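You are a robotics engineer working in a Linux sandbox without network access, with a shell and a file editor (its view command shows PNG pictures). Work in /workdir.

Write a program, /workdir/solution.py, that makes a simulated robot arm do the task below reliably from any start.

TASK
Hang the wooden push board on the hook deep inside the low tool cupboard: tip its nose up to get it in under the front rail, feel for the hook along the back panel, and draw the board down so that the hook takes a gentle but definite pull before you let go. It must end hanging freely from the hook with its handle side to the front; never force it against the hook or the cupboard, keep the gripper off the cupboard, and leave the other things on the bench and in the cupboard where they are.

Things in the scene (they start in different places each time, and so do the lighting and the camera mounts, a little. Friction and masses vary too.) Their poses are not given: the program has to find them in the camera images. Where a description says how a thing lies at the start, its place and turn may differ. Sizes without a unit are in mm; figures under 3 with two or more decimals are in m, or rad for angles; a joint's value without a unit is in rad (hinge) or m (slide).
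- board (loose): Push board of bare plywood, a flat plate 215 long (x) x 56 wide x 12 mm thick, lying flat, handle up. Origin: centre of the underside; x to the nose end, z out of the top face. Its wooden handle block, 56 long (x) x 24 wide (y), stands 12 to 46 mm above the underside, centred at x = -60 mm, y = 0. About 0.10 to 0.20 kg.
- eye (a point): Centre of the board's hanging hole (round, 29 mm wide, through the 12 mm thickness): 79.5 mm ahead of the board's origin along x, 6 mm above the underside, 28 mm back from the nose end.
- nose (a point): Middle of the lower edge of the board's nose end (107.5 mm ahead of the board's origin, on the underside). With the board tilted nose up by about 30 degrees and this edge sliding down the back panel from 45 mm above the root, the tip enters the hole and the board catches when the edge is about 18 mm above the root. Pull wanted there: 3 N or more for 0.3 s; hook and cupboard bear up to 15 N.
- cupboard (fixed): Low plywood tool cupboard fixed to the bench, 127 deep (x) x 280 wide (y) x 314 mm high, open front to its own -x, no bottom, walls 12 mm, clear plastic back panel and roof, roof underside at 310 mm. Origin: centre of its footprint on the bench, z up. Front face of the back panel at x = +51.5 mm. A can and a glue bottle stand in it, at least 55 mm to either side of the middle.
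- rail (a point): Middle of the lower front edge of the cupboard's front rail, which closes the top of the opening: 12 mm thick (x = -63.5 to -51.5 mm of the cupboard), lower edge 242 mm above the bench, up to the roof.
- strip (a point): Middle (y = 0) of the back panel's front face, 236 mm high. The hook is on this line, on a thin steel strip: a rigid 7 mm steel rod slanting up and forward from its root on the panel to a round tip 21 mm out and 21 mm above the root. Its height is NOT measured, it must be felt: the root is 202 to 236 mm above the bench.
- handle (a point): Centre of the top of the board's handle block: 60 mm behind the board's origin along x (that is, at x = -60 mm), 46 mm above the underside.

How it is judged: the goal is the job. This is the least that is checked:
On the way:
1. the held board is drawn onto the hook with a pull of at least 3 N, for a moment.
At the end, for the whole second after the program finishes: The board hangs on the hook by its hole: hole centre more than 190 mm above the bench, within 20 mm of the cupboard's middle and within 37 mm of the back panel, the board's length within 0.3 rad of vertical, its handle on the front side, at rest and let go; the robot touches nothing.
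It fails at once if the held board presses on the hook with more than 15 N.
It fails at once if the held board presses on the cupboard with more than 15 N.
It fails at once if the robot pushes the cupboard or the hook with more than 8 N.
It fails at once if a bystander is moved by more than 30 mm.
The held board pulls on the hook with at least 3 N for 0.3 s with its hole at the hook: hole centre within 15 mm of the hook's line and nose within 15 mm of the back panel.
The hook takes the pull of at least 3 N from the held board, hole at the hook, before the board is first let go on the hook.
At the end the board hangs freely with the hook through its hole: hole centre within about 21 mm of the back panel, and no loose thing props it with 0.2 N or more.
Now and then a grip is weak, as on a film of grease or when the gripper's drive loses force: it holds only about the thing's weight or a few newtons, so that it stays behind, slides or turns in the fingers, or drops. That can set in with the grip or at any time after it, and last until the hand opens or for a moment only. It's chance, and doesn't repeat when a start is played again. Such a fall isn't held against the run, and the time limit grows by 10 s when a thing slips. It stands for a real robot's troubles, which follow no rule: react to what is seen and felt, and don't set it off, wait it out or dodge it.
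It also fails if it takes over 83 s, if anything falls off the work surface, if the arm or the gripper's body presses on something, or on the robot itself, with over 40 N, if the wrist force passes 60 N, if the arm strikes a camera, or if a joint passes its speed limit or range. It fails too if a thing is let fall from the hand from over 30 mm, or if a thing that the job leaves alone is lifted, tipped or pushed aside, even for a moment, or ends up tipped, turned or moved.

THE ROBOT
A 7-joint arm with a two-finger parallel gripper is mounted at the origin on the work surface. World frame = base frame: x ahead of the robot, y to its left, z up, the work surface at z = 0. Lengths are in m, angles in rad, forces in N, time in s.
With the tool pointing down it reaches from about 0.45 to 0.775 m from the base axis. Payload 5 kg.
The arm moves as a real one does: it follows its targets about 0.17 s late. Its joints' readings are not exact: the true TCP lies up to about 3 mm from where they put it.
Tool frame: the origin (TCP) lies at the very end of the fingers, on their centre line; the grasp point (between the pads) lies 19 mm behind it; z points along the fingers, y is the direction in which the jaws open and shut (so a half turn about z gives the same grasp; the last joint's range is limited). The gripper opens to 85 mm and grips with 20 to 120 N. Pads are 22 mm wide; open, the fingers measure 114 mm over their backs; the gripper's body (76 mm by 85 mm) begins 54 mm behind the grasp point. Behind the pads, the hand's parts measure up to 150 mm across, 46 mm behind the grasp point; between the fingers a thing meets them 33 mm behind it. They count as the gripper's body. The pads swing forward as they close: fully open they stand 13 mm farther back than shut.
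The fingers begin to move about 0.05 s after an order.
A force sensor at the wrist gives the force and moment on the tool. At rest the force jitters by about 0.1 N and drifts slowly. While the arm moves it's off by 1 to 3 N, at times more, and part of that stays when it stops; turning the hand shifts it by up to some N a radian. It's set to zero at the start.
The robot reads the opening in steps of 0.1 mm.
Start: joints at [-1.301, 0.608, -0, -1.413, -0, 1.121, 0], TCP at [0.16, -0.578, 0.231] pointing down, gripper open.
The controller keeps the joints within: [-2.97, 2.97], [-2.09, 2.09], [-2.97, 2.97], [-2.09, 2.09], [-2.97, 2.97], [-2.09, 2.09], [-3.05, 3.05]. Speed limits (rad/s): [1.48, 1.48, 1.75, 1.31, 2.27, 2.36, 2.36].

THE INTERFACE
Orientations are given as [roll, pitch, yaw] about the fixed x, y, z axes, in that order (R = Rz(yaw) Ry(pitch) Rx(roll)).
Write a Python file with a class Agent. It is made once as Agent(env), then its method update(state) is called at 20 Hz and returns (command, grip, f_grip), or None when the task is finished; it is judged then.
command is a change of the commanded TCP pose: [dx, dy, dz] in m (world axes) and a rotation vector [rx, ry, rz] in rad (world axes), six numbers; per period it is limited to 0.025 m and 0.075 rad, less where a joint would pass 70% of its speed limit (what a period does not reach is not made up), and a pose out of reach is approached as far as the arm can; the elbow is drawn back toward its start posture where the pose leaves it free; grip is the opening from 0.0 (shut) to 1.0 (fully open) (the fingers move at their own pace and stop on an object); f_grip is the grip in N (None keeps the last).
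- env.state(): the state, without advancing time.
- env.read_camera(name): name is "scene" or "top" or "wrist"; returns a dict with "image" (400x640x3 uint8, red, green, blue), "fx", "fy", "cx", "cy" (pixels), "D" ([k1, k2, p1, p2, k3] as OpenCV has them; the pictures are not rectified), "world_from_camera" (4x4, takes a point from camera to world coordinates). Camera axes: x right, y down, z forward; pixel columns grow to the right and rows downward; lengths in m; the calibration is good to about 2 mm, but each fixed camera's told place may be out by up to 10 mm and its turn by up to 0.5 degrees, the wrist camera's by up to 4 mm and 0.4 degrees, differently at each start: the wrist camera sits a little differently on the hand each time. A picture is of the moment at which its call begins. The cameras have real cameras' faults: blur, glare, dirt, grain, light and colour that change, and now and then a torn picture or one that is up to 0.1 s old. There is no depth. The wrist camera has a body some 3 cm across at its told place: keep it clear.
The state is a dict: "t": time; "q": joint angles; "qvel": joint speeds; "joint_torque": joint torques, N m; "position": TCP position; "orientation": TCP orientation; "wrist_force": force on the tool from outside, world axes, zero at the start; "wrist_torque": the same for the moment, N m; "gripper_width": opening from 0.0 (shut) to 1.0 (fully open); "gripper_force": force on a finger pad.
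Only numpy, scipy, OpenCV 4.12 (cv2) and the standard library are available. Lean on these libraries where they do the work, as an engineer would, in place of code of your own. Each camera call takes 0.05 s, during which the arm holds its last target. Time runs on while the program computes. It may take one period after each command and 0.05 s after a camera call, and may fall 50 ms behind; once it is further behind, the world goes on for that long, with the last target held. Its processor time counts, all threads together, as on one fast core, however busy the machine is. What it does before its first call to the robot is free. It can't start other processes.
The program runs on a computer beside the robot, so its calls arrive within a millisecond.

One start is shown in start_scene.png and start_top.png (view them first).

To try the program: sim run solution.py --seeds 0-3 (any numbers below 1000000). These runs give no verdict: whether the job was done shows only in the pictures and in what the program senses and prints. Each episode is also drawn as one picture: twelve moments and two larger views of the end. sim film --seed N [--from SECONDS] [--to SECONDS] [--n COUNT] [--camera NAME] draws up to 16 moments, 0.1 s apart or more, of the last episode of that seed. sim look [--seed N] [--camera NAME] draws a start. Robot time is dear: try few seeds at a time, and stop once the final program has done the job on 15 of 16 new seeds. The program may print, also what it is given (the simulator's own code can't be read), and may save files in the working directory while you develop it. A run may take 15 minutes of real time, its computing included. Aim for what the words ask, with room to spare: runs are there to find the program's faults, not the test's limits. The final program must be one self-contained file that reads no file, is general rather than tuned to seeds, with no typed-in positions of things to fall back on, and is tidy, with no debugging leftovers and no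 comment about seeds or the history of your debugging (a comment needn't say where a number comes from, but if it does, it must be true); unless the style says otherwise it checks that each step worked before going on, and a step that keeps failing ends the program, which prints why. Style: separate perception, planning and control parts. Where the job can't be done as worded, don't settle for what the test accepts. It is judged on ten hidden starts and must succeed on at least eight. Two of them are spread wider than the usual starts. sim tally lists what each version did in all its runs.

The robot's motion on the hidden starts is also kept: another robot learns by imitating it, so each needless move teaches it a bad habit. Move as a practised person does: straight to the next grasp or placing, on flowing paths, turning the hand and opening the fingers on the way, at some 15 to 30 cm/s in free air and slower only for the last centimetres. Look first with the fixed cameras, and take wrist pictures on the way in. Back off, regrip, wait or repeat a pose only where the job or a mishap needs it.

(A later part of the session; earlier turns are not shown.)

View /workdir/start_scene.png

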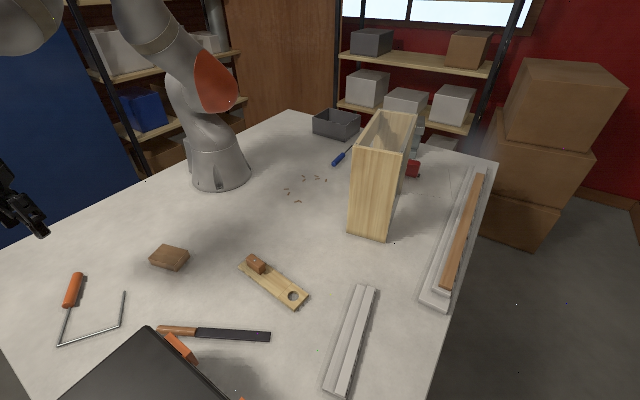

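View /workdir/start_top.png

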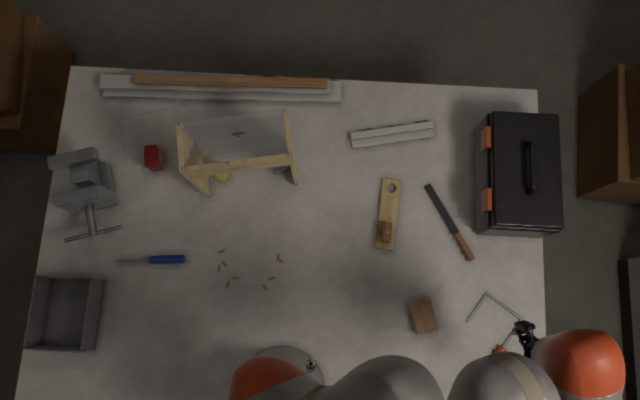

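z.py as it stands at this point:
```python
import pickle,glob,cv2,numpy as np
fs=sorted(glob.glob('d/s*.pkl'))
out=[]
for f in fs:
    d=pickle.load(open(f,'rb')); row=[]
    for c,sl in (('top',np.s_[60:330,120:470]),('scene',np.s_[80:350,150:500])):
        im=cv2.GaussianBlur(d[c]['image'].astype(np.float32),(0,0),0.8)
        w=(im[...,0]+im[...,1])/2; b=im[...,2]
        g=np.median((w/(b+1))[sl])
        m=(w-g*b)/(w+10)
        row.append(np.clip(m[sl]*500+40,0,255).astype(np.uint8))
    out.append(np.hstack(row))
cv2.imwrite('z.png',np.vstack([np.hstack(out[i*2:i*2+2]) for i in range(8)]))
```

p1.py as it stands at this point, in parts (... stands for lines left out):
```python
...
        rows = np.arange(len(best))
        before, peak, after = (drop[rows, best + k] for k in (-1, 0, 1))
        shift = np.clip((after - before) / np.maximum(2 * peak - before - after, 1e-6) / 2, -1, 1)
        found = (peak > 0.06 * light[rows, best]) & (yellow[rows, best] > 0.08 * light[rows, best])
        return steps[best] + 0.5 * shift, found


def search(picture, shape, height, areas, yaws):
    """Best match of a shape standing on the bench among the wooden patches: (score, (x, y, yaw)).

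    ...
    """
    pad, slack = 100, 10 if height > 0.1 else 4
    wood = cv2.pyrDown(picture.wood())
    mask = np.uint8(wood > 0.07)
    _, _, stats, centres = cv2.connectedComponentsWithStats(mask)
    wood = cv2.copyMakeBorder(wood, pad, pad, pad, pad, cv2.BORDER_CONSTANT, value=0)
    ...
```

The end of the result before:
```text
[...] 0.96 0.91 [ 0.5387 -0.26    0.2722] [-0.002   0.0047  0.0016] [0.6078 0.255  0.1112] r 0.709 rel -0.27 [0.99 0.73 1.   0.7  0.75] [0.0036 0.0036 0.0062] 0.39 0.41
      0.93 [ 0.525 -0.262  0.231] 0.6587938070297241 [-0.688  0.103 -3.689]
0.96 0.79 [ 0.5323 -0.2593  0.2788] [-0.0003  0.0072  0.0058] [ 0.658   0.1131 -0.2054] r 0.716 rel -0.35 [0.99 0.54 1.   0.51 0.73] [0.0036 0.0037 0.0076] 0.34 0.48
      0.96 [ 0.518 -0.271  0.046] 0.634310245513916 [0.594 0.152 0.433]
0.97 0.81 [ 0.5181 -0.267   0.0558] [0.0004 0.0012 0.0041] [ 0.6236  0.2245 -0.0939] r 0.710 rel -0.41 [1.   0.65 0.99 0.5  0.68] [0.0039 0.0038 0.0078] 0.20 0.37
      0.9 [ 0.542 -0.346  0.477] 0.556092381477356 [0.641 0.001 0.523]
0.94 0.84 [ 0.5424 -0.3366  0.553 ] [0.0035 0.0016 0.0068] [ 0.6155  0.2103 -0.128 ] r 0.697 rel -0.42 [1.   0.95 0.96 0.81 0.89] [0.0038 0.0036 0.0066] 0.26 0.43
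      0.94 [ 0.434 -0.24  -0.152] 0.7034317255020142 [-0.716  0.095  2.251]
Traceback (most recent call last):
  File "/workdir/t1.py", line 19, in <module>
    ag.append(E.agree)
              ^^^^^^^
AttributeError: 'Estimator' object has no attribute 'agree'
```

```bash
cd /workdir; cat > z.py <<'E'
from p1 import *
import pickle,glob
d=pickle.load(open(sorted(glob.glob('d/s*.pkl'))[9],'rb'))
p=Picture('top',d['top']); w=p.wood()
print(search(p,BOARD,0.012,(0.003,0.025),np.radians(np.arange(0,360,10))))
cv2.imwrite('z.png',np.vstack([w*1200,(cv2.resize(cv2.pyrDown(w),(640,400))>0.07)*255]))
E
python3 z.py
```

View /workdir/z.png

```text
(0.8744298815727234, (np.float64(0.42854665036858164), np.float64(-0.22804603003995066), np.float64(-0.15091824548461652)))
[ WARN:0@0.817] global loadsave.cpp:1063 imwrite_ Unsupported depth image for selected encoder is fallbacked to CV_8U.
```

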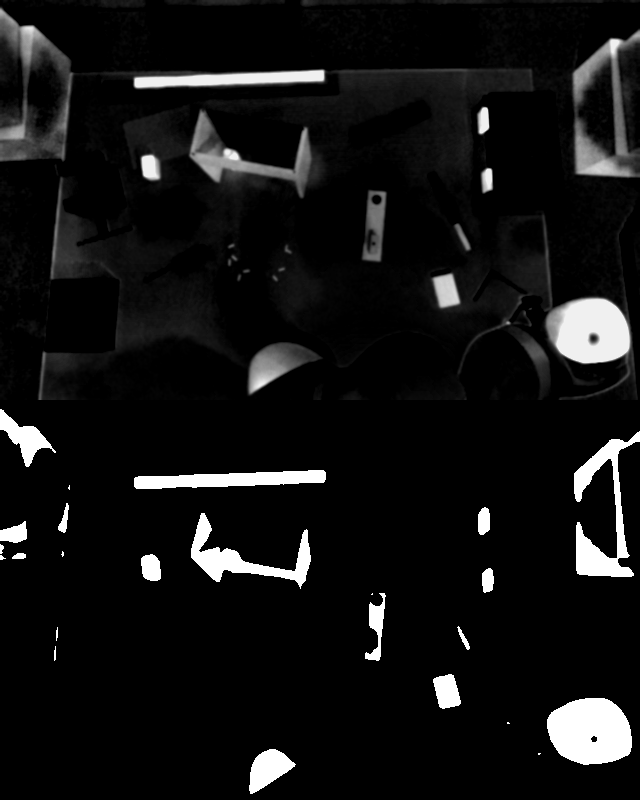

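```bash
cd /workdir; python3 - <<'E'
s=open('p1.py').read()
s=s.replace("def search(picture, shape, height, areas, yaws):","def search(picture, shape, height, areas, yaws, threshold):").replace("wood > 0.07","wood > threshold")
s=s.replace("(peak > 0.06 * light[rows, best]) & (yellow[rows, best] > 0.08 * light[rows, best])","(peak > 0.04 * light[rows, best]) & (yellow[rows, best] > 0.04 * light[rows, best])")
open('p1.py','w').write(s)
E
cat > e1.py <<'E'

import pickle
def hand_from(lean,gx=-0.072,gz=0.019):
    return pose((gx,0,gz),(0,-lean,0))@pose(rotvec=(np.pi,0,0))
def nose_pose(x,z,tilt,y=0):
    return pose((x,y,z),(0,-tilt,0))@pose(-NOSE)
class Path:
    def __init__(s,poses,speeds):
        s.R=Rotation.from_matrix(poses[-1][:3,:3])
        pts=np.array([[*T[:3,3],*turn_between(poses[-1],T),v] for T,v in zip(poses,speeds)])
        k=min(2,len(pts)-1); kn=np.r_[[0]*k,np.linspace(0,1,len(pts)-k+1),[1]*k]
        s.d=BSpline(kn,pts,k)(np.linspace(0,1,200))
        ds=np.maximum(np.linalg.norm(np.diff(s.d[:,:6],axis=0)*[1,1,1,.25,.25,.25],axis=1),1e-7)
        v=s.d[:,6].copy(); v[0]=v[-1]=0
        for i in range(1,200): v[i]=min(v[i],np.sqrt(v[i-1]**2+1.2*ds[i-1]))
        for i in range(198,-1,-1): v[i]=min(v[i],np.sqrt(v[i+1]**2+1.0*ds[i]))
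        s.t=np.r_[0,np.cumsum(2*ds/(v[1:]+v[:-1]))]
    def __call__(s,t):
        p=[np.interp(t,s.t,c) for c in s.d.T]; T=pose(p[:3],p[3:6]); T[:3,:3]=T[:3,:3]@s.R.as_matrix(); return T
class Agent:
    def __init__(s,env):
        s.env=env; s.log=[]; s.shots=[]; s.g=s.run(); s.grip=1.0; s.tag=''
    def tcp(s):
        T=np.eye(4); T[:3,:3]=Rotation.from_euler('xyz',s.s['orientation']).as_matrix(); T[:3,3]=s.s['position']; return T
    def shot(s,c):
        d=s.env.read_camera(c); s.shots.append((s.tag,c,d,s.s,s.env.state())); return d
    def update(s,st):
        s.s=st
        try: T=next(s.g)
        except StopIteration:
            pickle.dump((s.log,s.shots,s.E,s.G),open(f'd/e{s.id}.pkl','wb')); return None
        d=T[:3,3]-s.cmd[:3,3]; r=turn_between(s.cmd,T)
        d*=min(1,0.018/(np.linalg.norm(d)+1e-9)); r*=min(1,0.06/(np.linalg.norm(r)+1e-9))
        s.cmd=s.cmd.copy(); s.cmd[:3,3]+=d; s.cmd[:3,:3]=pose(rotvec=r)[:3,:3]@s.cmd[:3,:3]
        s.log.append((s.tag,st,s.cmd))
        return np.r_[d,r],s.grip,100.
    def follow(s,poses,speeds,cams=(),every=6):
        p=Path([s.cmd]+poses,[speeds[0]]+speeds); t0=s.s['t']; k=0
        while s.s['t']-t0<p.t[-1]:
            k+=1
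            if k%every==0:
                for c in cams: s.shot(c)
            yield p(s.s['t']-t0+0.05)
    def hold(s,n):
        for i in range(n): yield s.cmd
    def sync(s):
        yield from s.hold(14); print(s.tag,'sync',(s.tcp()[:3,3]-s.cmd[:3,3])*1e3,turn_between(s.cmd,s.tcp())); s.cmd=s.tcp()
    def fit(s,c,n,sh,bl=()):
        p=Picture(c,s.shot(c)); ok=s.E.fit(p,n,sh,lambda v:inverse(p.world_from_camera)@flat_pose(*v),(8,4,3),np.diag([1e-6]*6),bl,0.3)
        print(c,n,ok,s.E.agree,s.E[n],s.E.sigma(n))
    def run(s):
        np.set_printoptions(precision=4,suppress=True,linewidth=200)
        s.cmd=s.tcp(); top=Picture('top',s.shot('top')); s.id=int(top.world_from_camera[0,3]*1e6)
        E=s.E=Estimator()
        E.reset('board',search(top,BOARD,0.012,(0.005,0.025),np.radians(np.arange(0,360,10)),.07)[1],(.02,.02,.1))
        E.reset('cupboard',search(top,CUPBOARD,0.25,(0.01,0.07),np.radians(np.arange(-48,49,8)),.07)[1],(.02,.02,.1))
        for c in ('top','scene'):
            s.fit(c,'board',BOARD); s.fit(c,'cupboard',CUPBOARD)
        yield s.cmd
        G=s.G=hand_from(np.radians(-12)); B=flat_pose(*E['board']); s.tag='app'
        yield from s.follow([pose((0,0,.15))@B@G,pose((0,0,.07))@B@G],[.25,.15],['wrist'])
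        yield from s.sync(); s.fit('wrist','board',BOARD); B=flat_pose(*E['board'])
        yield from s.follow([B@G],[.1]); yield from s.hold(4); s.grip=0; s.tag='close'; yield from s.hold(25); s.shot('wrist')
        C=flat_pose(*E['cupboard']); s.tag='carry'; R=np.radians
        yield from s.follow([pose((0,0,.08))@B@G,C@nose_pose(-.11,.17,0,-.2)@G,C@nose_pose(-.11,.2,R(8))@G,C@nose_pose(-.0515,.212,R(12))@G,C@nose_pose(-.013,.228,R(24))@G,C@nose_pose(.02,.262,R(36))@G],[.15,.22,.15,.08,.06,.05],['wrist','scene'],8)
        yield from s.sync(); s.tag='in'; s.fit('wrist','cupboard',CUPBOARD); C=flat_pose(*E['cupboard'])
        yield from s.follow([C@nose_pose(.03,.274,R(36))@G,C@nose_pose(.043,.276,R(36))@G],[.04,.03]); yield from s.hold(8)
        s.shot('wrist');s.shot('top');s.shot('scene')
        def push(d,v,lim,n):
            f0=s.s['wrist_force'].copy()
            for i in range(n):
                if -(s.s['wrist_force']-f0)@d>lim: break
                yield pose(d*v*.05)@s.cmd
        s.tag='touch'; yield from push(C[:3,0],.004,2.5,100); yield from s.hold(10)
        s.tag='ease'; yield pose(-C[:3,0]*.0015)@s.cmd; yield from s.hold(10)
        s.tag='slide'; yield from push(-C[:3,2],.005,4,260); s.tag='pull'; yield from s.hold(15)
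        s.shot('wrist');s.shot('top');s.shot('scene')
        s.tag='open'; s.grip=.7; yield from s.hold(40); s.tag='out'
        yield from s.follow([pose(-C[:3,0]*.04+[0,0,.06])@s.cmd],[.1]); yield from s.hold(10); s.shot('wrist');s.shot('top');s.shot('scene')
E
cat p1.py e1.py > x1.py; sim run x1.py --seeds 4; ls pics d
```

```text
seed 4: ran (30.28 s, 0.33 s of it while the program computed)
  peaks (forces smoothed over 0.04 s; joint_speed as a share of its limit): {'wrist_N': 10.44, 'joint_speed': 0.32}
  printed:
    top board True 1.0 [ 0.548 -0.324  0.451] [0.0082 0.0082 0.0143]
    top cupboard True 0.9532163742690059 [ 0.6652  0.0921 -0.1668] [0.0069 0.0066 0.0083]
    scene board True 1.0 [ 0.5471 -0.324   0.4529] [0.005  0.0048 0.0109]
    scene cupboard True 0.9290780141843972 [ 0.6644  0.094  -0.1693] [0.0047 0.0045 0.0059]
    app sync [-0.0208  0.0005 -0.0049] [-0.  0. -0.]
    wrist board True 0.9375 [ 0.5538 -0.3252  0.4616] [0.0025 0.0023 0.0061]
    carry sync [-0.098  -0.0355 -0.082 ] [-0.0001  0.0003 -0.    ]
    wrist cupboard True 0.7469879518072289 [ 0.6713  0.0942 -0.1644] [0.002  0.0022 0.0045]
seed 4 drawn, picture: /workdir/pics/film_29_4.png
1 run
d:
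e239036.pkl
s205382.pkl
s217484.pkl
s220254.pkl
s221526.pkl
s222851.pkl
s223486.pkl
s227113.pkl
s227442.pkl
s229808.pkl
s232773.pkl
s239036.pkl
s240874.pkl
s247624.pkl
s251291.pkl
s252235.pkl
s255484.pkl

pics:
film_29_4.png
```

View /workdir/pics/film_29_4.png

```bash
cd /workdir; cat > a1.py <<'E'
from p1 import *
import pickle,sys
class U(pickle.Unpickler):
    def find_class(s,m,n): return Estimator if n=='Estimator' else super().find_class(m,n)
log,shots,E,G=U(open(sys.argv[1],'rb')).load()
np.set_printoptions(precision=2,suppress=True,linewidth=220)
C=flat_pose(*E['cupboard']); R=C[:3,:3]
def tcp(s):
    T=np.eye(4); T[:3,:3]=Rotation.from_euler('xyz',s['orientation']).as_matrix(); T[:3,3]=s['position']; return T
nose=lambda T:transform(inverse(C)@T@inverse(G),NOSE)*1e3
if __name__=='__main__':
  for i,(tag,s,c) in enumerate(log):
    if i%(2 if tag in('touch','ease','pull','close') or (tag=='slide' and log[min(i+12,len(log)-1)][0]=='pull') else 6)==0:
        print(tag,'%.2f'%s['t'],nose(c),nose(tcp(s)),'F',s['wrist_force']@R,'M',s['wrist_torque']@R,'w %.1f %.0f'%(s['gripper_width']*85,s['gripper_force']),s['q'][2:])
  w=[x[2]['image'][...,::-1] for x in shots if x[1]=='wrist']; print(len(w))
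  w=w[-18:]; w+=[w[0]*0]*(-len(w)%3)
  cv2.imwrite('z.png',np.vstack([np.hstack(w[i:i+3]) for i in range(0,len(w),3)]))
E
python3 a1.py d/e239036.pkl
```

View /workdir/z.png

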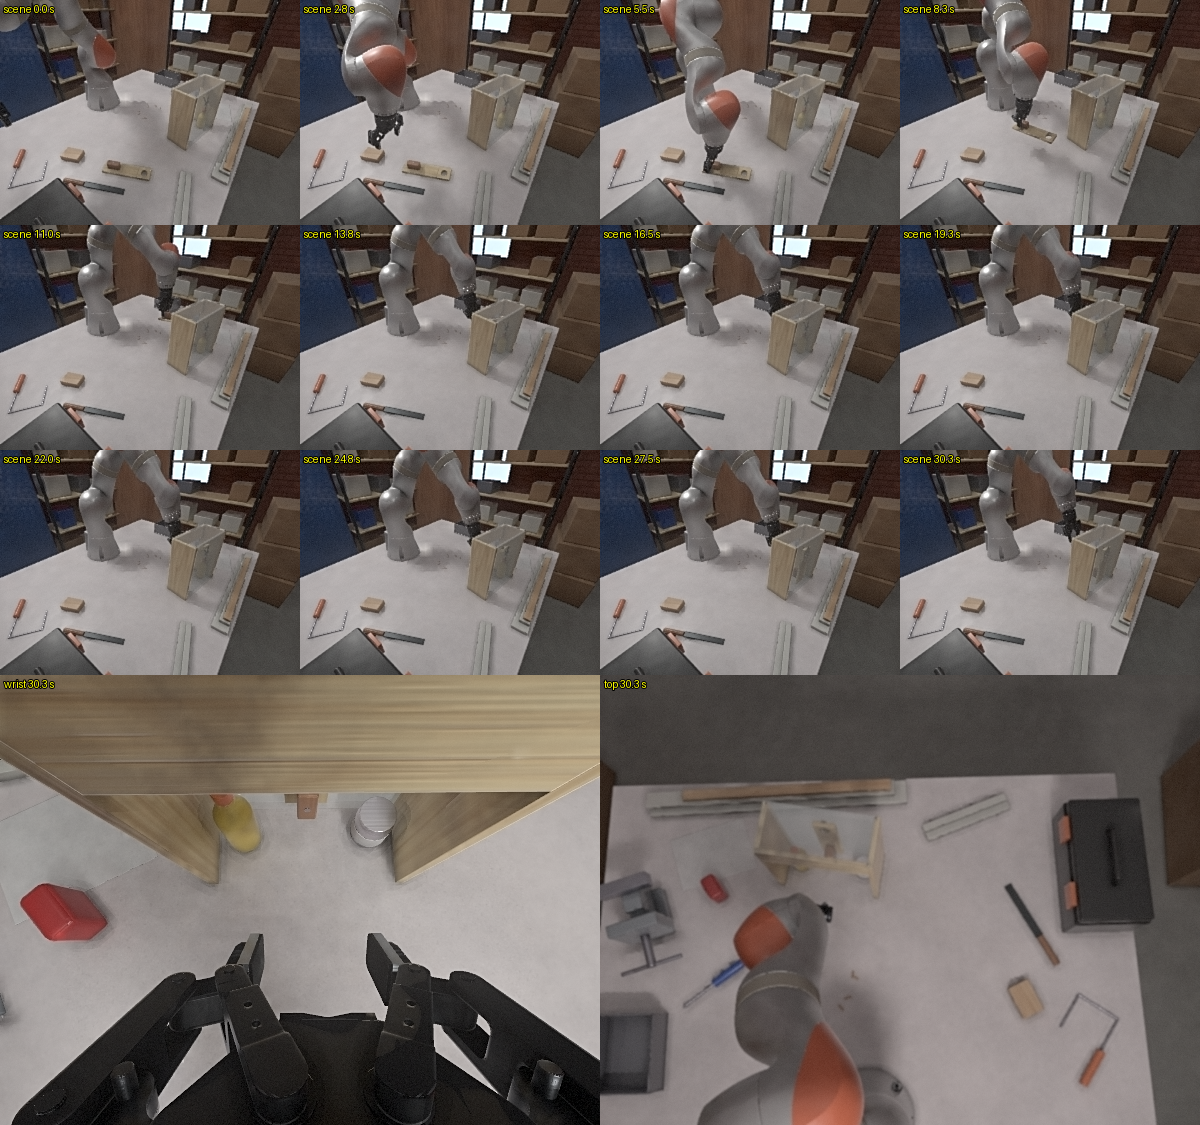

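```text
 0.00 [-318.83 -909.96  250.06] [-318.83 -909.96  250.06] F [0. 0. 0.] M [ 0.02 -0.01  0.02] w 85.0 0 [ 0.   -1.41  0.    1.12 -0.  ]
app 0.67 [-293.01 -891.07  245.86] [-314.14 -906.61  249.27] F [-0.22 -0.45  0.46] M [-0.01  0.04 -0.03] w 85.0 0 [ 0.   -1.42 -0.    1.12 -0.01]
app 1.02 [-217.65 -826.96  231.7 ] [-265.45 -869.48  240.98] F [-0.22  0.68 -0.82] M [-0.02 -0.03  0.  ] w 85.0 0 [ 0.03 -1.44 -0.04  1.11 -0.07]
app 1.37 [-147.21 -751.8   214.99] [-191.35 -801.33  225.86] F [ 1.78  0.64 -1.44] M [ 0.01 -0.07  0.  ] w 85.0 0 [ 0.08 -1.48 -0.1   1.1  -0.18]
app 1.72 [ -87.73 -671.7   196.52] [-124.63 -724.15  208.54] F [ 0.06 -0.99 -0.38] M [ 0.01 -0.1  -0.01] w 85.0 0 [ 0.12 -1.49 -0.16  1.1  -0.28]
app 2.07 [ -40.38 -590.39  176.34] [ -69.35 -643.22  189.45] F [1.14 1.1  1.38] M [ 0.03 -0.15 -0.01] w 85.0 0 [ 0.15 -1.49 -0.21  1.1  -0.39]
app 2.42 [  -5.27 -511.94  154.13] [ -26.4  -562.5   168.61] F [ 0.45 -0.09 -0.84] M [ 0.07 -0.19  0.01] w 85.0 0 [ 0.18 -1.48 -0.26  1.1  -0.5 ]
app 2.77 [  18.45 -440.82  128.6 ] [   4.5  -486.16  145.36] F [ 0.11 -0.12  1.01] M [ 0.1  -0.21  0.01] w 85.0 0 [ 0.19 -1.45 -0.3   1.1  -0.6 ]
app 3.12 [  32.1  -384.22   94.88] [  24.45 -419.2   117.58] F [0.27 0.96 0.87] M [ 0.14 -0.2  -0.  ] w 85.0 0 [ 0.2  -1.41 -0.34  1.09 -0.71]
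app 3.47 [  34.52 -371.6    70.  ] [  33.58 -377.28   82.49] F [ 1.61  0.46 -1.62] M [ 0.18 -0.23  0.  ] w 85.0 0 [ 0.18 -1.39 -0.36  1.06 -0.77]
app 3.82 [  34.52 -371.6    70.  ] [  34.45 -371.75   70.39] F [ 0.52  0.41 -0.01] M [ 0.14 -0.19 -0.  ] w 85.0 0 [ 0.15 -1.38 -0.34  1.04 -0.79]
app 4.12 [  34.52 -371.6    70.  ] [  34.49 -371.59   69.98] F [ 0.34  0.32 -0.05] M [ 0.14 -0.2  -0.01] w 85.0 0 [ 0.13 -1.38 -0.32  1.03 -0.81]
app 4.47 [  35.77 -371.21   53.4 ] [  34.7  -371.64   68.77] F [0.21 0.33 0.93] M [ 0.12 -0.18  0.01] w 85.0 0 [ 0.1  -1.38 -0.3   1.03 -0.82]
app 4.77 [  38.05 -370.51   23.54] [  36.53 -371.02   44.97] F [ 1.22 -0.69  0.82] M [ 0.12 -0.19  0.  ] w 85.0 0 [ 0.08 -1.38 -0.28  0.99 -0.83]
app 5.07 [  39.81 -369.96    0.34] [  38.72 -370.34   15.53] F [-0.    1.25 -1.13] M [ 0.15 -0.2   0.01] w 85.0 0 [ 0.05 -1.36 -0.27  0.95 -0.83]
close 5.37 [  39.84 -369.95    0.  ] [  39.71 -369.93    0.98] F [ 0.15  0.29 -0.29] M [ 0.14 -0.19  0.  ] w 85.0 0 [ 0.04 -1.36 -0.26  0.93 -0.84]
close 5.47 [  39.84 -369.95    0.  ] [  39.78 -369.95    0.34] F [ 0.41  0.18 -0.1 ] M [ 0.15 -0.2   0.  ] w 79.4 0 [ 0.03 -1.36 -0.25  0.93 -0.84]
close 5.57 [  39.84 -369.95    0.  ] [  39.84 -369.95    0.13] F [0.58 0.3  0.19] M [ 0.14 -0.21  0.02] w 66.0 0 [ 0.03 -1.36 -0.25  0.93 -0.84]
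close 5.67 [  39.84 -369.95    0.  ] [  39.83 -369.92    0.04] F [0.53 0.15 0.11] M [ 0.13 -0.2  -0.  ] w 51.4 0 [ 0.02 -1.36 -0.24  0.93 -0.85]
close 5.77 [  39.84 -369.95    0.  ] [  39.82 -369.95    0.  ] F [0.52 0.26 0.11] M [ 0.15 -0.19  0.01] w 36.0 0 [ 0.02 -1.36 -0.24  0.93 -0.85]
close 5.87 [  39.84 -369.95    0.  ] [  40.01 -370.05    0.32] F [ 4.67 -1.58  5.91] M [-0.07 -0.35  0.03] w 22.4 98 [ 0.01 -1.36 -0.23  0.92 -0.85]
close 5.97 [  39.84 -369.95    0.  ] [  40.07 -370.1     0.33] F [ 1.53 -0.25  7.65] M [-0.    0.02  0.02] w 22.4 99 [ 0.01 -1.36 -0.23  0.92 -0.85]
close 6.07 [  39.84 -369.95    0.  ] [  40.08 -370.08    0.34] F [ 1.43 -0.19  7.47] M [0.04 0.02 0.02] w 22.4 99 [ 0.   -1.36 -0.23  0.92 -0.86]
close 6.17 [  39.84 -369.95    0.  ] [  40.1  -370.04    0.35] F [1.42 0.1  7.37] M [0.02 0.   0.02] w 22.4 99 [ 0.   -1.36 -0.22  0.92 -0.86]
close 6.27 [  39.84 -369.95    0.  ] [  40.07 -370.05    0.33] F [1.63 0.03 7.25] M [ 0.04 -0.01  0.02] w 22.4 99 [-0.   -1.36 -0.22  0.92 -0.86]
close 6.37 [  39.84 -369.95    0.  ] [  40.05 -370.08    0.31] F [1.28 0.02 7.27] M [ 0.08 -0.    0.02] w 22.4 99 [-0.01 -1.36 -0.21  0.92 -0.86]
close 6.47 [  39.84 -369.95    0.  ] [  40.05 -370.04    0.31] F [1.48 0.06 6.99] M [ 0.06 -0.02  0.01] w 22.4 99 [-0.01 -1.36 -0.21  0.92 -0.87]
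close 6.57 [  39.84 -369.95    0.  ] [  40.09 -370.06    0.34] F [1.46 0.1  6.89] M [ 0.08 -0.05  0.01] w 22.4 99 [-0.01 -1.36 -0.21  0.92 -0.87]
carry 6.92 [  37.1  -365.79   32.47] [  39.41 -369.48    7.59] F [ 0.91  0.42 -2.21] M [ 0.1  -0.2   0.02] w 22.4 98 [-0.02 -1.36 -0.2   0.93 -0.88]
carry 7.32 [  22.21 -344.22   75.7 ] [  32.84 -359.57   48.47] F [ 2.38 -0.66 -0.23] M [ 0.1  -0.22 -0.  ] w 22.4 98 [-0.03 -1.42 -0.17  0.97 -0.85]
carry 7.72 [   0.58 -315.77  104.18] [  15.83 -335.24   85.95] F [ 1.84 -1.61 -1.9 ] M [ 0.03 -0.28  0.04] w 22.4 98 [-0.05 -1.53 -0.14  0.99 -0.75]
carry 8.02 [ -18.96 -292.43  120.16] [  -3.83 -309.8   108.31] F [-0.22  0.32 -0.47] M [ 0.1  -0.19 -0.01] w 22.4 98 [-0.06 -1.64 -0.11  0.99 -0.63]
carry 8.42 [ -48.75 -258.09  138.09] [ -30.15 -279.12  127.48] F [-2.03  0.03 -1.69] M [ 0.1  -0.18  0.01] w 22.4 98 [-0.07 -1.77 -0.08  0.99 -0.48]
carry 8.82 [ -79.05 -215.05  156.09] [ -57.99 -245.74  144.01] F [ 0.94 -0.49 -1.94] M [-0.05 -0.24  0.02] w 22.4 98 [-0.07 -1.88 -0.04  0.99 -0.3 ]
carry 9.22 [-102.88 -162.06  172.74] [ -87.64 -198.1   161.9 ] F [ 1.43 -2.43 -1.25] M [-0.12 -0.24  0.03] w 22.4 98 [-0.05 -1.98 -0.    0.98 -0.1 ]
carry 9.52 [-111.95 -108.15  183.7 ] [-105.13 -146.78  175.89] F [ 1.33 -0.25 -1.35] M [ 0.03 -0.13 -0.01] w 22.4 98 [-0.01 -2.03  0.02  0.97  0.1 ]
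carry 9.92 [-108.   -40.   194.8] [-110.26  -80.31  188.18] F [ 0.08 -0.41 -0.87] M [ 0.07 -0.08  0.01] w 22.4 98 [ 0.04 -2.03  0.03  0.94  0.29]
carry 10.32 [-80.98  -0.05 206.38] [-101.19  -22.18  198.89] F [-0.45  0.53 -3.07] M [0.05 0.   0.01] w 22.4 98 [ 0.07 -1.99  0.01  0.9   0.44]
carry 10.72 [-49.35  -0.17 214.46] [-68.74  -0.52 209.07] F [-0.36 -0.67 -1.49] M [-0.01  0.13  0.01] w 22.4 98 [ 0.06 -1.92 -0.02  0.87  0.49]
carry 11.02 [-35.08  -0.23 219.52] [-45.7   -0.29 215.63] F [ 0.59  0.5  -0.78] M [-0.01  0.14  0.  ] w 22.4 98 [ 0.04 -1.91 -0.05  0.81  0.51]
carry 11.42 [-20.92  -0.29 227.13] [-29.06  -0.45 222.29] F [ 0.04 -0.02 -1.93] M [-0.    0.27 -0.01] w 22.4 98 [ 0.02 -1.93 -0.1   0.71  0.54]
carry 11.82 [ -8.53  -0.34 236.45] [-16.32  -0.47 230.33] F [ 0.55 -0.23 -1.56] M [ 0.01  0.37 -0.  ] w 22.4 98 [-0.02 -1.95 -0.15  0.63  0.59]
carry 12.22 [  2.32  -0.38 246.1 ] [ -4.91  -0.43 239.47] F [-0.23  0.15 -1.51] M [ 0.01  0.51 -0.02] w 22.4 98 [-0.05 -1.96 -0.2   0.55  0.63]
carry 12.52 [  9.6   -0.41 253.25] [  4.22  -0.56 247.8 ] F [ 0.35 -0.36 -1.51] M [ 0.    0.52 -0.01] w 22.4 98 [-0.09 -1.98 -0.25  0.48  0.68]
carry 12.92 [ 17.38  -0.44 261.45] [ 13.32  -0.59 256.97] F [ 0.11 -0.23 -1.42] M [0.   0.61 0.02] w 22.4 98 [-0.15 -1.99 -0.3   0.41  0.74]
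carry 13.22 [ 17.88  -0.45 262.  ] [ 17.42  -0.46 261.43] F [ 0.2   0.29 -1.6 ] M [0.01 0.66 0.01] w 22.4 98 [-0.18 -1.99 -0.33  0.38  0.77]
carry 13.52 [ 17.88  -0.45 262.  ] [ 17.81  -0.47 261.88] F [ 0.27  0.07 -1.31] M [-0.01  0.67  0.  ] w 22.4 98 [-0.18 -2.   -0.33  0.37  0.77]
in 13.87 [ 22.73  -0.31 266.33] [ 17.93  -0.51 261.97] F [-0.19  0.11 -2.06] M [ 0.01  0.72 -0.01] w 22.4 98 [-0.18 -1.99 -0.33  0.37  0.77]
in 14.17 [ 32.34  -0.08 272.59] [ 25.41  -0.21 268.22] F [ 0.71 -0.03 -1.39] M [ 0.    0.64 -0.  ] w 22.4 98 [-0.17 -1.97 -0.32  0.39  0.75]
in 14.47 [ 41.94  -0.   275.82] [ 35.06  -0.04 273.61] F [ 0.2  -0.92 -0.68] M [-0.01  0.66  0.  ] w 22.4 98 [-0.15 -1.95 -0.3   0.41  0.72]
in 14.77 [ 43.   0. 276.] [ 42.23  -0.   275.83] F [ 0.63 -0.29 -1.61] M [-0.01  0.66  0.01] w 22.4 98 [-0.15 -1.93 -0.29  0.42  0.7 ]
touch 15.22 [ 43.4   0.  276. ] [ 43.     0.02 276.03] F [ 0.03 -0.04 -1.55] M [0.01 0.66 0.  ] w 22.4 98 [-0.15 -1.92 -0.29  0.42  0.7 ]
touch 15.32 [ 43.8   0.  276. ] [ 43.13   0.   276.  ] F [ 0.49 -0.11 -1.6 ] M [-0.02  0.67 -0.01] w 22.4 98 [-0.15 -1.92 -0.29  0.42  0.7 ]
touch 15.42 [ 44.2  -0.  276. ] [ 43.41  -0.01 276.  ] F [ 0.22 -0.21 -1.18] M [0.01 0.65 0.  ] w 22.4 98 [-0.15 -1.92 -0.28  0.42  0.69]
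touch 15.52 [ 44.6  -0.  276. ] [ 43.79  -0.03 276.01] F [ 0.09 -0.23 -1.6 ] M [-0.01  0.66  0.  ] w 22.4 98 [-0.15 -1.92 -0.28  0.42  0.69]
touch 15.62 [ 45.  -0. 276.] [ 44.16  -0.03 276.  ] F [ 0.14 -0.13 -1.48] M [-0.    0.67 -0.  ] w 22.4 98 [-0.15 -1.92 -0.28  0.43  0.69]
touch 15.72 [ 45.4  -0.  276. ] [ 44.53  -0.   275.98] F [ 0.17 -0.28 -1.28] M [-0.02  0.67  0.  ] w 22.4 98 [-0.15 -1.92 -0.28  0.43  0.69]
touch 15.82 [ 45.8  -0.  276. ] [ 44.94   0.02 275.99] F [-0.02 -0.04 -1.5 ] M [0.   0.66 0.  ] w 22.4 98 [-0.15 -1.92 -0.28  0.43  0.69]
touch 15.92 [ 46.2  -0.  276. ] [ 45.34   0.04 276.02] F [ 0.28 -0.14 -1.5 ] M [-0.01  0.66  0.01] w 22.4 98 [-0.15 -1.92 -0.28  0.43  0.69]
touch 16.02 [ 46.6  -0.  276. ] [ 45.74  -0.   276.  ] F [ 0.12 -0.32 -1.52] M [-0.02  0.66 -0.01] w 22.4 98 [-0.15 -1.92 -0.28  0.43  0.69]
touch 16.12 [ 47.  -0. 276.] [ 46.15   0.02 276.02] F [ 0.36 -0.05 -1.49] M [ 0.    0.67 -0.  ] w 22.4 98 [-0.15 -1.91 -0.28  0.43  0.69]
touch 16.22 [ 47.4  -0.  276. ] [ 46.55  -0.02 276.  ] F [ 0.02 -0.07 -1.62] M [-0.01  0.67  0.  ] w 22.4 98 [-0.15 -1.91 -0.28  0.43  0.68]
touch 16.32 [ 47.8  -0.  276. ] [ 46.93   0.04 276.  ] F [ 0.12 -0.36 -1.64] M [-0.01  0.67 -0.01] w 22.4 98 [-0.15 -1.91 -0.28  0.43  0.68]
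touch 16.42 [ 48.2  -0.  276. ] [ 47.36  -0.01 276.02] F [-0.15 -0.11 -1.39] M [-0.02  0.68 -0.  ] w 22.4 98 [-0.16 -1.91 -0.27  0.43  0.68]
touch 16.52 [ 48.6  -0.  276. ] [ 47.73   0.04 276.01] F [-0.01 -0.27 -1.43] M [-0.01  0.66 -0.01] w 22.4 98 [-0.16 -1.91 -0.27  0.43  0.68]
touch 16.62 [ 49.  -0. 276.] [ 48.14  -0.   276.01] F [ 0.33 -0.28 -1.74] M [-0.01  0.66 -0.  ] w 22.4 98 [-0.16 -1.91 -0.27  0.43  0.68]
touch 16.72 [ 49.4  -0.  276. ] [ 48.54  -0.05 275.99] F [ 0.1   0.11 -1.57] M [0.01 0.67 0.  ] w 22.4 98 [-0.16 -1.91 -0.27  0.43  0.68]
touch 16.82 [ 49.8  -0.  276. ] [ 48.94   0.02 276.01] F [ 0.01 -0.06 -1.22] M [ 0.    0.65 -0.01] w 22.4 98 [-0.16 -1.91 -0.27  0.43  0.68]
touch 16.92 [ 50.2  -0.  276. ] [ 49.34  -0.02 276.01] F [ 0.28 -0.14 -1.51] M [0.01 0.66 0.01] w 22.4 98 [-0.16 -1.91 -0.27  0.43  0.67]
touch 17.02 [ 50.6  -0.  276. ] [ 49.75   0.01 276.  ] F [ 0.29 -0.05 -1.51] M [0.01 0.67 0.01] w 22.4 98 [-0.16 -1.91 -0.27  0.43  0.67]
touch 17.12 [ 51.  -0. 276.] [ 50.15   0.01 276.  ] F [-0.32 -0.26 -1.38] M [0.01 0.65 0.01] w 22.4 98 [-0.16 -1.9  -0.27  0.43  0.67]
touch 17.22 [ 51.4  -0.  276. ] [ 50.54  -0.   276.  ] F [-0.81 -0.09 -1.38] M [-0.01  0.82  0.  ] w 22.4 98 [-0.16 -1.9  -0.27  0.43  0.67]
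touch 17.32 [ 51.4  -0.  276. ] [ 50.78  -0.04 275.8 ] F [-3.75 -0.07 -2.07] M [-0.03  1.28  0.04] w 22.4 98 [-0.16 -1.9  -0.26  0.43  0.67]
touch 17.42 [ 51.4  -0.  276. ] [ 50.95  -0.03 275.64] F [-5.34 -0.28 -2.63] M [-0.02  1.55  0.05] w 22.4 98 [-0.16 -1.9  -0.26  0.43  0.67]
touch 17.52 [ 51.4  -0.  276. ] [ 50.98   0.03 275.51] F [-6.36  0.11 -2.74] M [0.01 1.7  0.07] w 22.4 98 [-0.16 -1.9  -0.26  0.43  0.67]
touch 17.62 [ 51.4  -0.  276. ] [ 51.03   0.   275.52] F [-6.5   0.01 -2.85] M [0.01 1.74 0.09] w 22.4 98 [-0.16 -1.9  -0.26  0.43  0.67]
touch 17.72 [ 51.4  -0.  276. ] [ 51.03  -0.04 275.47] F [-6.77  0.19 -2.7 ] M [0.01 1.75 0.09] w 22.4 98 [-0.16 -1.9  -0.26  0.43  0.67]
ease 17.82 [ 49.9  -0.  276. ] [ 51.02  -0.03 275.49] F [-6.27  0.12 -2.86] M [0.01 1.7  0.1 ] w 22.4 98 [-0.16 -1.9  -0.26  0.43  0.67]
ease 17.92 [ 49.9  -0.  276. ] [ 50.62   0.06 275.79] F [-0.99  0.18 -1.32] M [0.02 0.78 0.04] w 22.4 98 [-0.16 -1.9  -0.26  0.43  0.67]
ease 18.02 [ 49.9  -0.  276. ] [ 50.25  -0.   275.98] F [ 0.22  0.27 -1.45] M [ 0.01  0.63 -0.01] w 22.4 98 [-0.16 -1.9  -0.26  0.43  0.67]
ease 18.12 [ 49.9  -0.  276. ] [ 50.04   0.01 276.  ] F [ 0.4  -0.   -1.52] M [0.   0.66 0.02] w 22.4 98 [-0.16 -1.9  -0.26  0.43  0.67]
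ease 18.22 [ 49.9  -0.  276. ] [ 49.95   0.01 275.99] F [ 0.46 -0.2  -1.6 ] M [-0.01  0.66 -0.02] w 22.4 98 [-0.16 -1.9  -0.26  0.43  0.67]
slide 18.52 [ 49.9   -0.   274.75] [ 49.91  -0.02 275.71] F [ 0.21 -0.25 -1.44] M [ 0.    0.65 -0.02] w 22.4 98 [-0.17 -1.91 -0.26  0.43  0.67]
slide 18.82 [ 49.9   -0.   273.25] [ 49.88   0.04 274.31] F [ 0.    0.05 -1.49] M [-0.01  0.65  0.01] w 22.4 98 [-0.17 -1.91 -0.26  0.42  0.67]
slide 19.12 [ 49.9   -0.   271.75] [ 49.91   0.03 272.85] F [-0.12 -0.2  -1.71] M [-0.    0.66  0.01] w 22.4 98 [-0.17 -1.91 -0.26  0.42  0.67]
slide 19.42 [ 49.9   -0.   270.25] [ 49.91   0.03 271.34] F [-0.1  -0.11 -1.57] M [-0.01  0.65  0.  ] w 22.4 98 [-0.17 -1.91 -0.26  0.42  0.67]
slide 19.72 [ 49.9   -0.   268.75] [ 49.91   0.02 269.84] F [-0.05 -0.04 -1.43] M [-0.    0.64 -0.  ] w 22.4 98 [-0.17 -1.91 -0.26  0.41  0.67]
slide 20.02 [ 49.9   -0.   267.25] [ 49.9    0.   268.34] F [ 0.32  0.09 -1.54] M [ 0.01  0.66 -0.01] w 22.4 98 [-0.18 -1.91 -0.25  0.41  0.67]
slide 20.32 [ 49.9   -0.   265.75] [ 49.9   -0.01 266.81] F [ 0.28 -0.13 -1.24] M [-0.01  0.65  0.01] w 22.4 98 [-0.18 -1.91 -0.25  0.41  0.66]
slide 20.62 [ 49.9   -0.   264.25] [ 49.9    0.06 265.35] F [ 0.42 -0.06 -1.37] M [0.01 0.67 0.02] w 22.4 98 [-0.18 -1.91 -0.25  0.4   0.66]
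slide 20.92 [ 49.9   -0.   262.75] [ 49.92   0.02 263.87] F [ 0.04 -0.23 -1.52] M [-0.01  0.66  0.  ] w 22.4 98 [-0.18 -1.91 -0.25  0.4   0.66]
slide 21.22 [ 49.9   -0.   261.25] [ 49.9    0.01 262.32] F [ 0.12 -0.01 -1.2 ] M [-0.02  0.67  0.  ] w 22.4 98 [-0.18 -1.91 -0.25  0.39  0.66]
slide 21.52 [ 49.9   -0.   259.75] [ 49.9   -0.01 260.83] F [-0.    0.07 -1.27] M [-0.    0.69  0.02] w 22.4 98 [-0.19 -1.91 -0.25  0.39  0.66]
slide 21.82 [ 49.9   -0.   258.25] [ 49.89  -0.   259.32] F [ 0.06  0.13 -1.19] M [0.01 0.66 0.01] w 22.4 98 [-0.19 -1.91 -0.25  0.39  0.67]
slide 22.12 [ 49.9   -0.   256.75] [ 49.91   0.02 257.85] F [ 0.17  0.21 -1.37] M [0.   0.66 0.  ] w 22.4 98 [-0.19 -1.92 -0.25  0.38  0.67]
slide 22.42 [ 49.9   -0.   255.25] [ 49.91  -0.02 256.35] F [ 0.32  0.31 -1.39] M [-0.    0.67  0.01] w 22.4 98 [-0.19 -1.92 -0.25  0.38  0.67]
slide 22.72 [ 49.9   -0.   253.75] [ 49.92   0.01 254.86] F [ 0.09 -0.13 -1.15] M [0.01 0.66 0.  ] w 22.4 98 [-0.19 -1.92 -0.25  0.38  0.66]
slide 23.02 [ 49.9   -0.   252.25] [ 49.91  -0.02 253.35] F [ 0.14  0.24 -1.33] M [0.01 0.64 0.  ] w 22.4 98 [-0.19 -1.92 -0.24  0.37  0.66]
slide 23.32 [ 49.9   -0.   250.75] [ 49.93   0.   251.88] F [ 0.38 -0.03 -1.24] M [ 0.02  0.68 -0.  ] w 22.4 98 [-0.2  -1.92 -0.24  0.37  0.66]
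slide 23.62 [ 49.9   -0.   249.25] [ 49.9    0.02 250.37] F [ 0.23 -0.1  -1.69] M [ 0.    0.65 -0.01] w 22.4 98 [-0.2  -1.92 -0.24  0.37  0.66]
slide 23.72 [ 49.9   -0.   248.75] [ 49.9    0.01 249.84] F [ 0.25 -0.13 -1.29] M [-0.    0.66 -0.01] w 22.4 98 [-0.2  -1.92 -0.24  0.36  0.66]
slide 23.82 [ 49.9   -0.   248.25] [ 49.9   -0.   249.34] F [ 0.3  -0.18 -1.39] M [-0.03  0.67 -0.01] w 22.4 98 [-0.2  -1.92 -0.24  0.36  0.66]
slide 23.92 [ 49.9   -0.   247.75] [ 49.91   0.01 248.87] F [ 0.35 -0.3  -1.29] M [0.   0.63 0.01] w 22.4 98 [-0.2  -1.92 -0.24  0.36  0.66]
slide 24.02 [ 49.9   -0.   247.25] [ 49.98   0.05 248.48] F [ 1.22 -0.01 -0.1 ] M [ 0.    0.27 -0.  ] w 22.4 98 [-0.2  -1.92 -0.24  0.36  0.66]
slide 24.12 [ 49.9   -0.   246.75] [ 50.08   0.07 248.12] F [ 2.04 -0.35  1.17] M [-0.04 -0.07 -0.05] w 22.4 98 [-0.2  -1.92 -0.24  0.36  0.66]
slide 24.22 [ 49.9   -0.   246.25] [ 50.18   0.05 247.77] F [ 2.9  -0.33  2.17] M [-0.05 -0.44 -0.05] w 22.4 98 [-0.2  -1.92 -0.24  0.36  0.66]
pull 24.32 [ 49.9   -0.   246.25] [ 50.29   0.1  247.44] F [ 3.85 -0.39  3.63] M [-0.05 -0.84 -0.08] w 22.4 98 [-0.2  -1.92 -0.24  0.36  0.66]
pull 24.42 [ 49.9   -0.   246.25] [ 50.38   0.13 247.22] F [ 4.32 -0.4   4.04] M [-0.05 -1.1  -0.08] w 22.4 98 [-0.2  -1.92 -0.24  0.35  0.66]
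pull 24.52 [ 49.9   -0.   246.25] [ 50.4    0.17 247.11] F [ 4.99 -0.08  4.  ] M [-0.03 -1.12 -0.06] w 22.4 98 [-0.2  -1.92 -0.24  0.35  0.66]
pull 24.62 [ 49.9   -0.   246.25] [ 50.43   0.19 247.09] F [ 5.02 -0.35  4.06] M [-0.04 -1.13 -0.04] w 22.4 98 [-0.2  -1.92 -0.24  0.35  0.66]
pull 24.72 [ 49.9   -0.   246.25] [ 50.42   0.17 247.09] F [ 5.22 -0.3   4.39] M [-0.03 -1.13 -0.05] w 22.4 98 [-0.2  -1.92 -0.24  0.35  0.66]
pull 24.82 [ 49.9   -0.   246.25] [ 50.42   0.16 247.06] F [ 5.17 -0.23  4.32] M [-0.05 -1.15 -0.04] w 22.4 98 [-0.2  -1.92 -0.24  0.35  0.66]
pull 24.92 [ 49.9   -0.   246.25] [ 50.44   0.16 247.07] F [ 4.99 -0.22  4.12] M [-0.04 -1.14 -0.05] w 22.4 98 [-0.2  -1.92 -0.24  0.35  0.66]
open 25.27 [ 49.9   -0.   246.25] [ 50.2    0.08 246.73] F [-0.05  0.22  0.06] M [-0.02  0.47  0.01] w 28.4 0 [-0.21 -1.92 -0.24  0.35  0.66]
open 25.57 [ 49.9   -0.   246.25] [ 49.96   0.06 246.39] F [ 0.06 -0.14  0.1 ] M [-0.    0.46  0.01] w 59.5 0 [-0.21 -1.92 -0.23  0.35  0.66]
open 25.87 [ 49.9   -0.   246.25] [ 49.97   0.01 246.37] F [0.06 0.04 0.02] M [-0.01  0.45 -0.  ] w 59.5 0 [-0.21 -1.92 -0.23  0.35  0.66]
open 26.17 [ 49.9   -0.   246.25] [ 49.98   0.02 246.39] F [-0.01 -0.08  0.16] M [-0.01  0.45  0.02] w 59.5 0 [-0.21 -1.92 -0.23  0.35  0.66]
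open 26.47 [ 49.9   -0.   246.25] [ 49.98   0.03 246.4 ] F [-0.   -0.07  0.17] M [0.01 0.48 0.  ] w 59.5 0 [-0.21 -1.92 -0.23  0.35  0.66]
open 26.77 [ 49.9   -0.   246.25] [ 49.95   0.05 246.37] F [ 0.18 -0.12  0.04] M [ 0.01  0.46 -0.  ] w 59.5 0 [-0.21 -1.92 -0.23  0.35  0.66]
open 27.07 [ 49.9   -0.   246.25] [ 49.96   0.05 246.36] F [-0.   -0.04  0.16] M [-0.02  0.46 -0.  ] w 59.5 0 [-0.21 -1.92 -0.23  0.35  0.66]
out 27.37 [ 40.66  -0.   260.12] [ 48.8   -0.02 248.03] F [ 0.67  0.71 -0.85] M [ 0.03  0.45 -0.01] w 59.5 0 [-0.21 -1.92 -0.23  0.36  0.66]
out 27.67 [ 24.01  -0.   285.08] [ 36.01   0.11 267.46] F [-0.37 -0.49 -0.57] M [ 0.01  0.46 -0.01] w 59.5 0 [-0.22 -1.95 -0.24  0.39  0.66]
out 27.97 [ 10.31  -0.   305.63] [ 19.63   0.14 292.11] F [-0.17  0.33  0.18] M [-0.02  0.46  0.  ] w 59.5 0 [-0.23 -1.97 -0.25  0.44  0.68]
out 28.27 [  9.9   -0.   306.25] [ 10.72   0.09 305.4 ] F [0.47 0.04 0.1 ] M [-0.01  0.46  0.  ] w 59.5 0 [-0.23 -1.98 -0.26  0.47  0.69]
out 28.57 [  9.9   -0.   306.25] [  9.99   0.06 306.34] F [ 0.25 -0.31  0.16] M [ 0.    0.44 -0.01] w 59.5 0 [-0.23 -1.98 -0.26  0.47  0.69]
27
```

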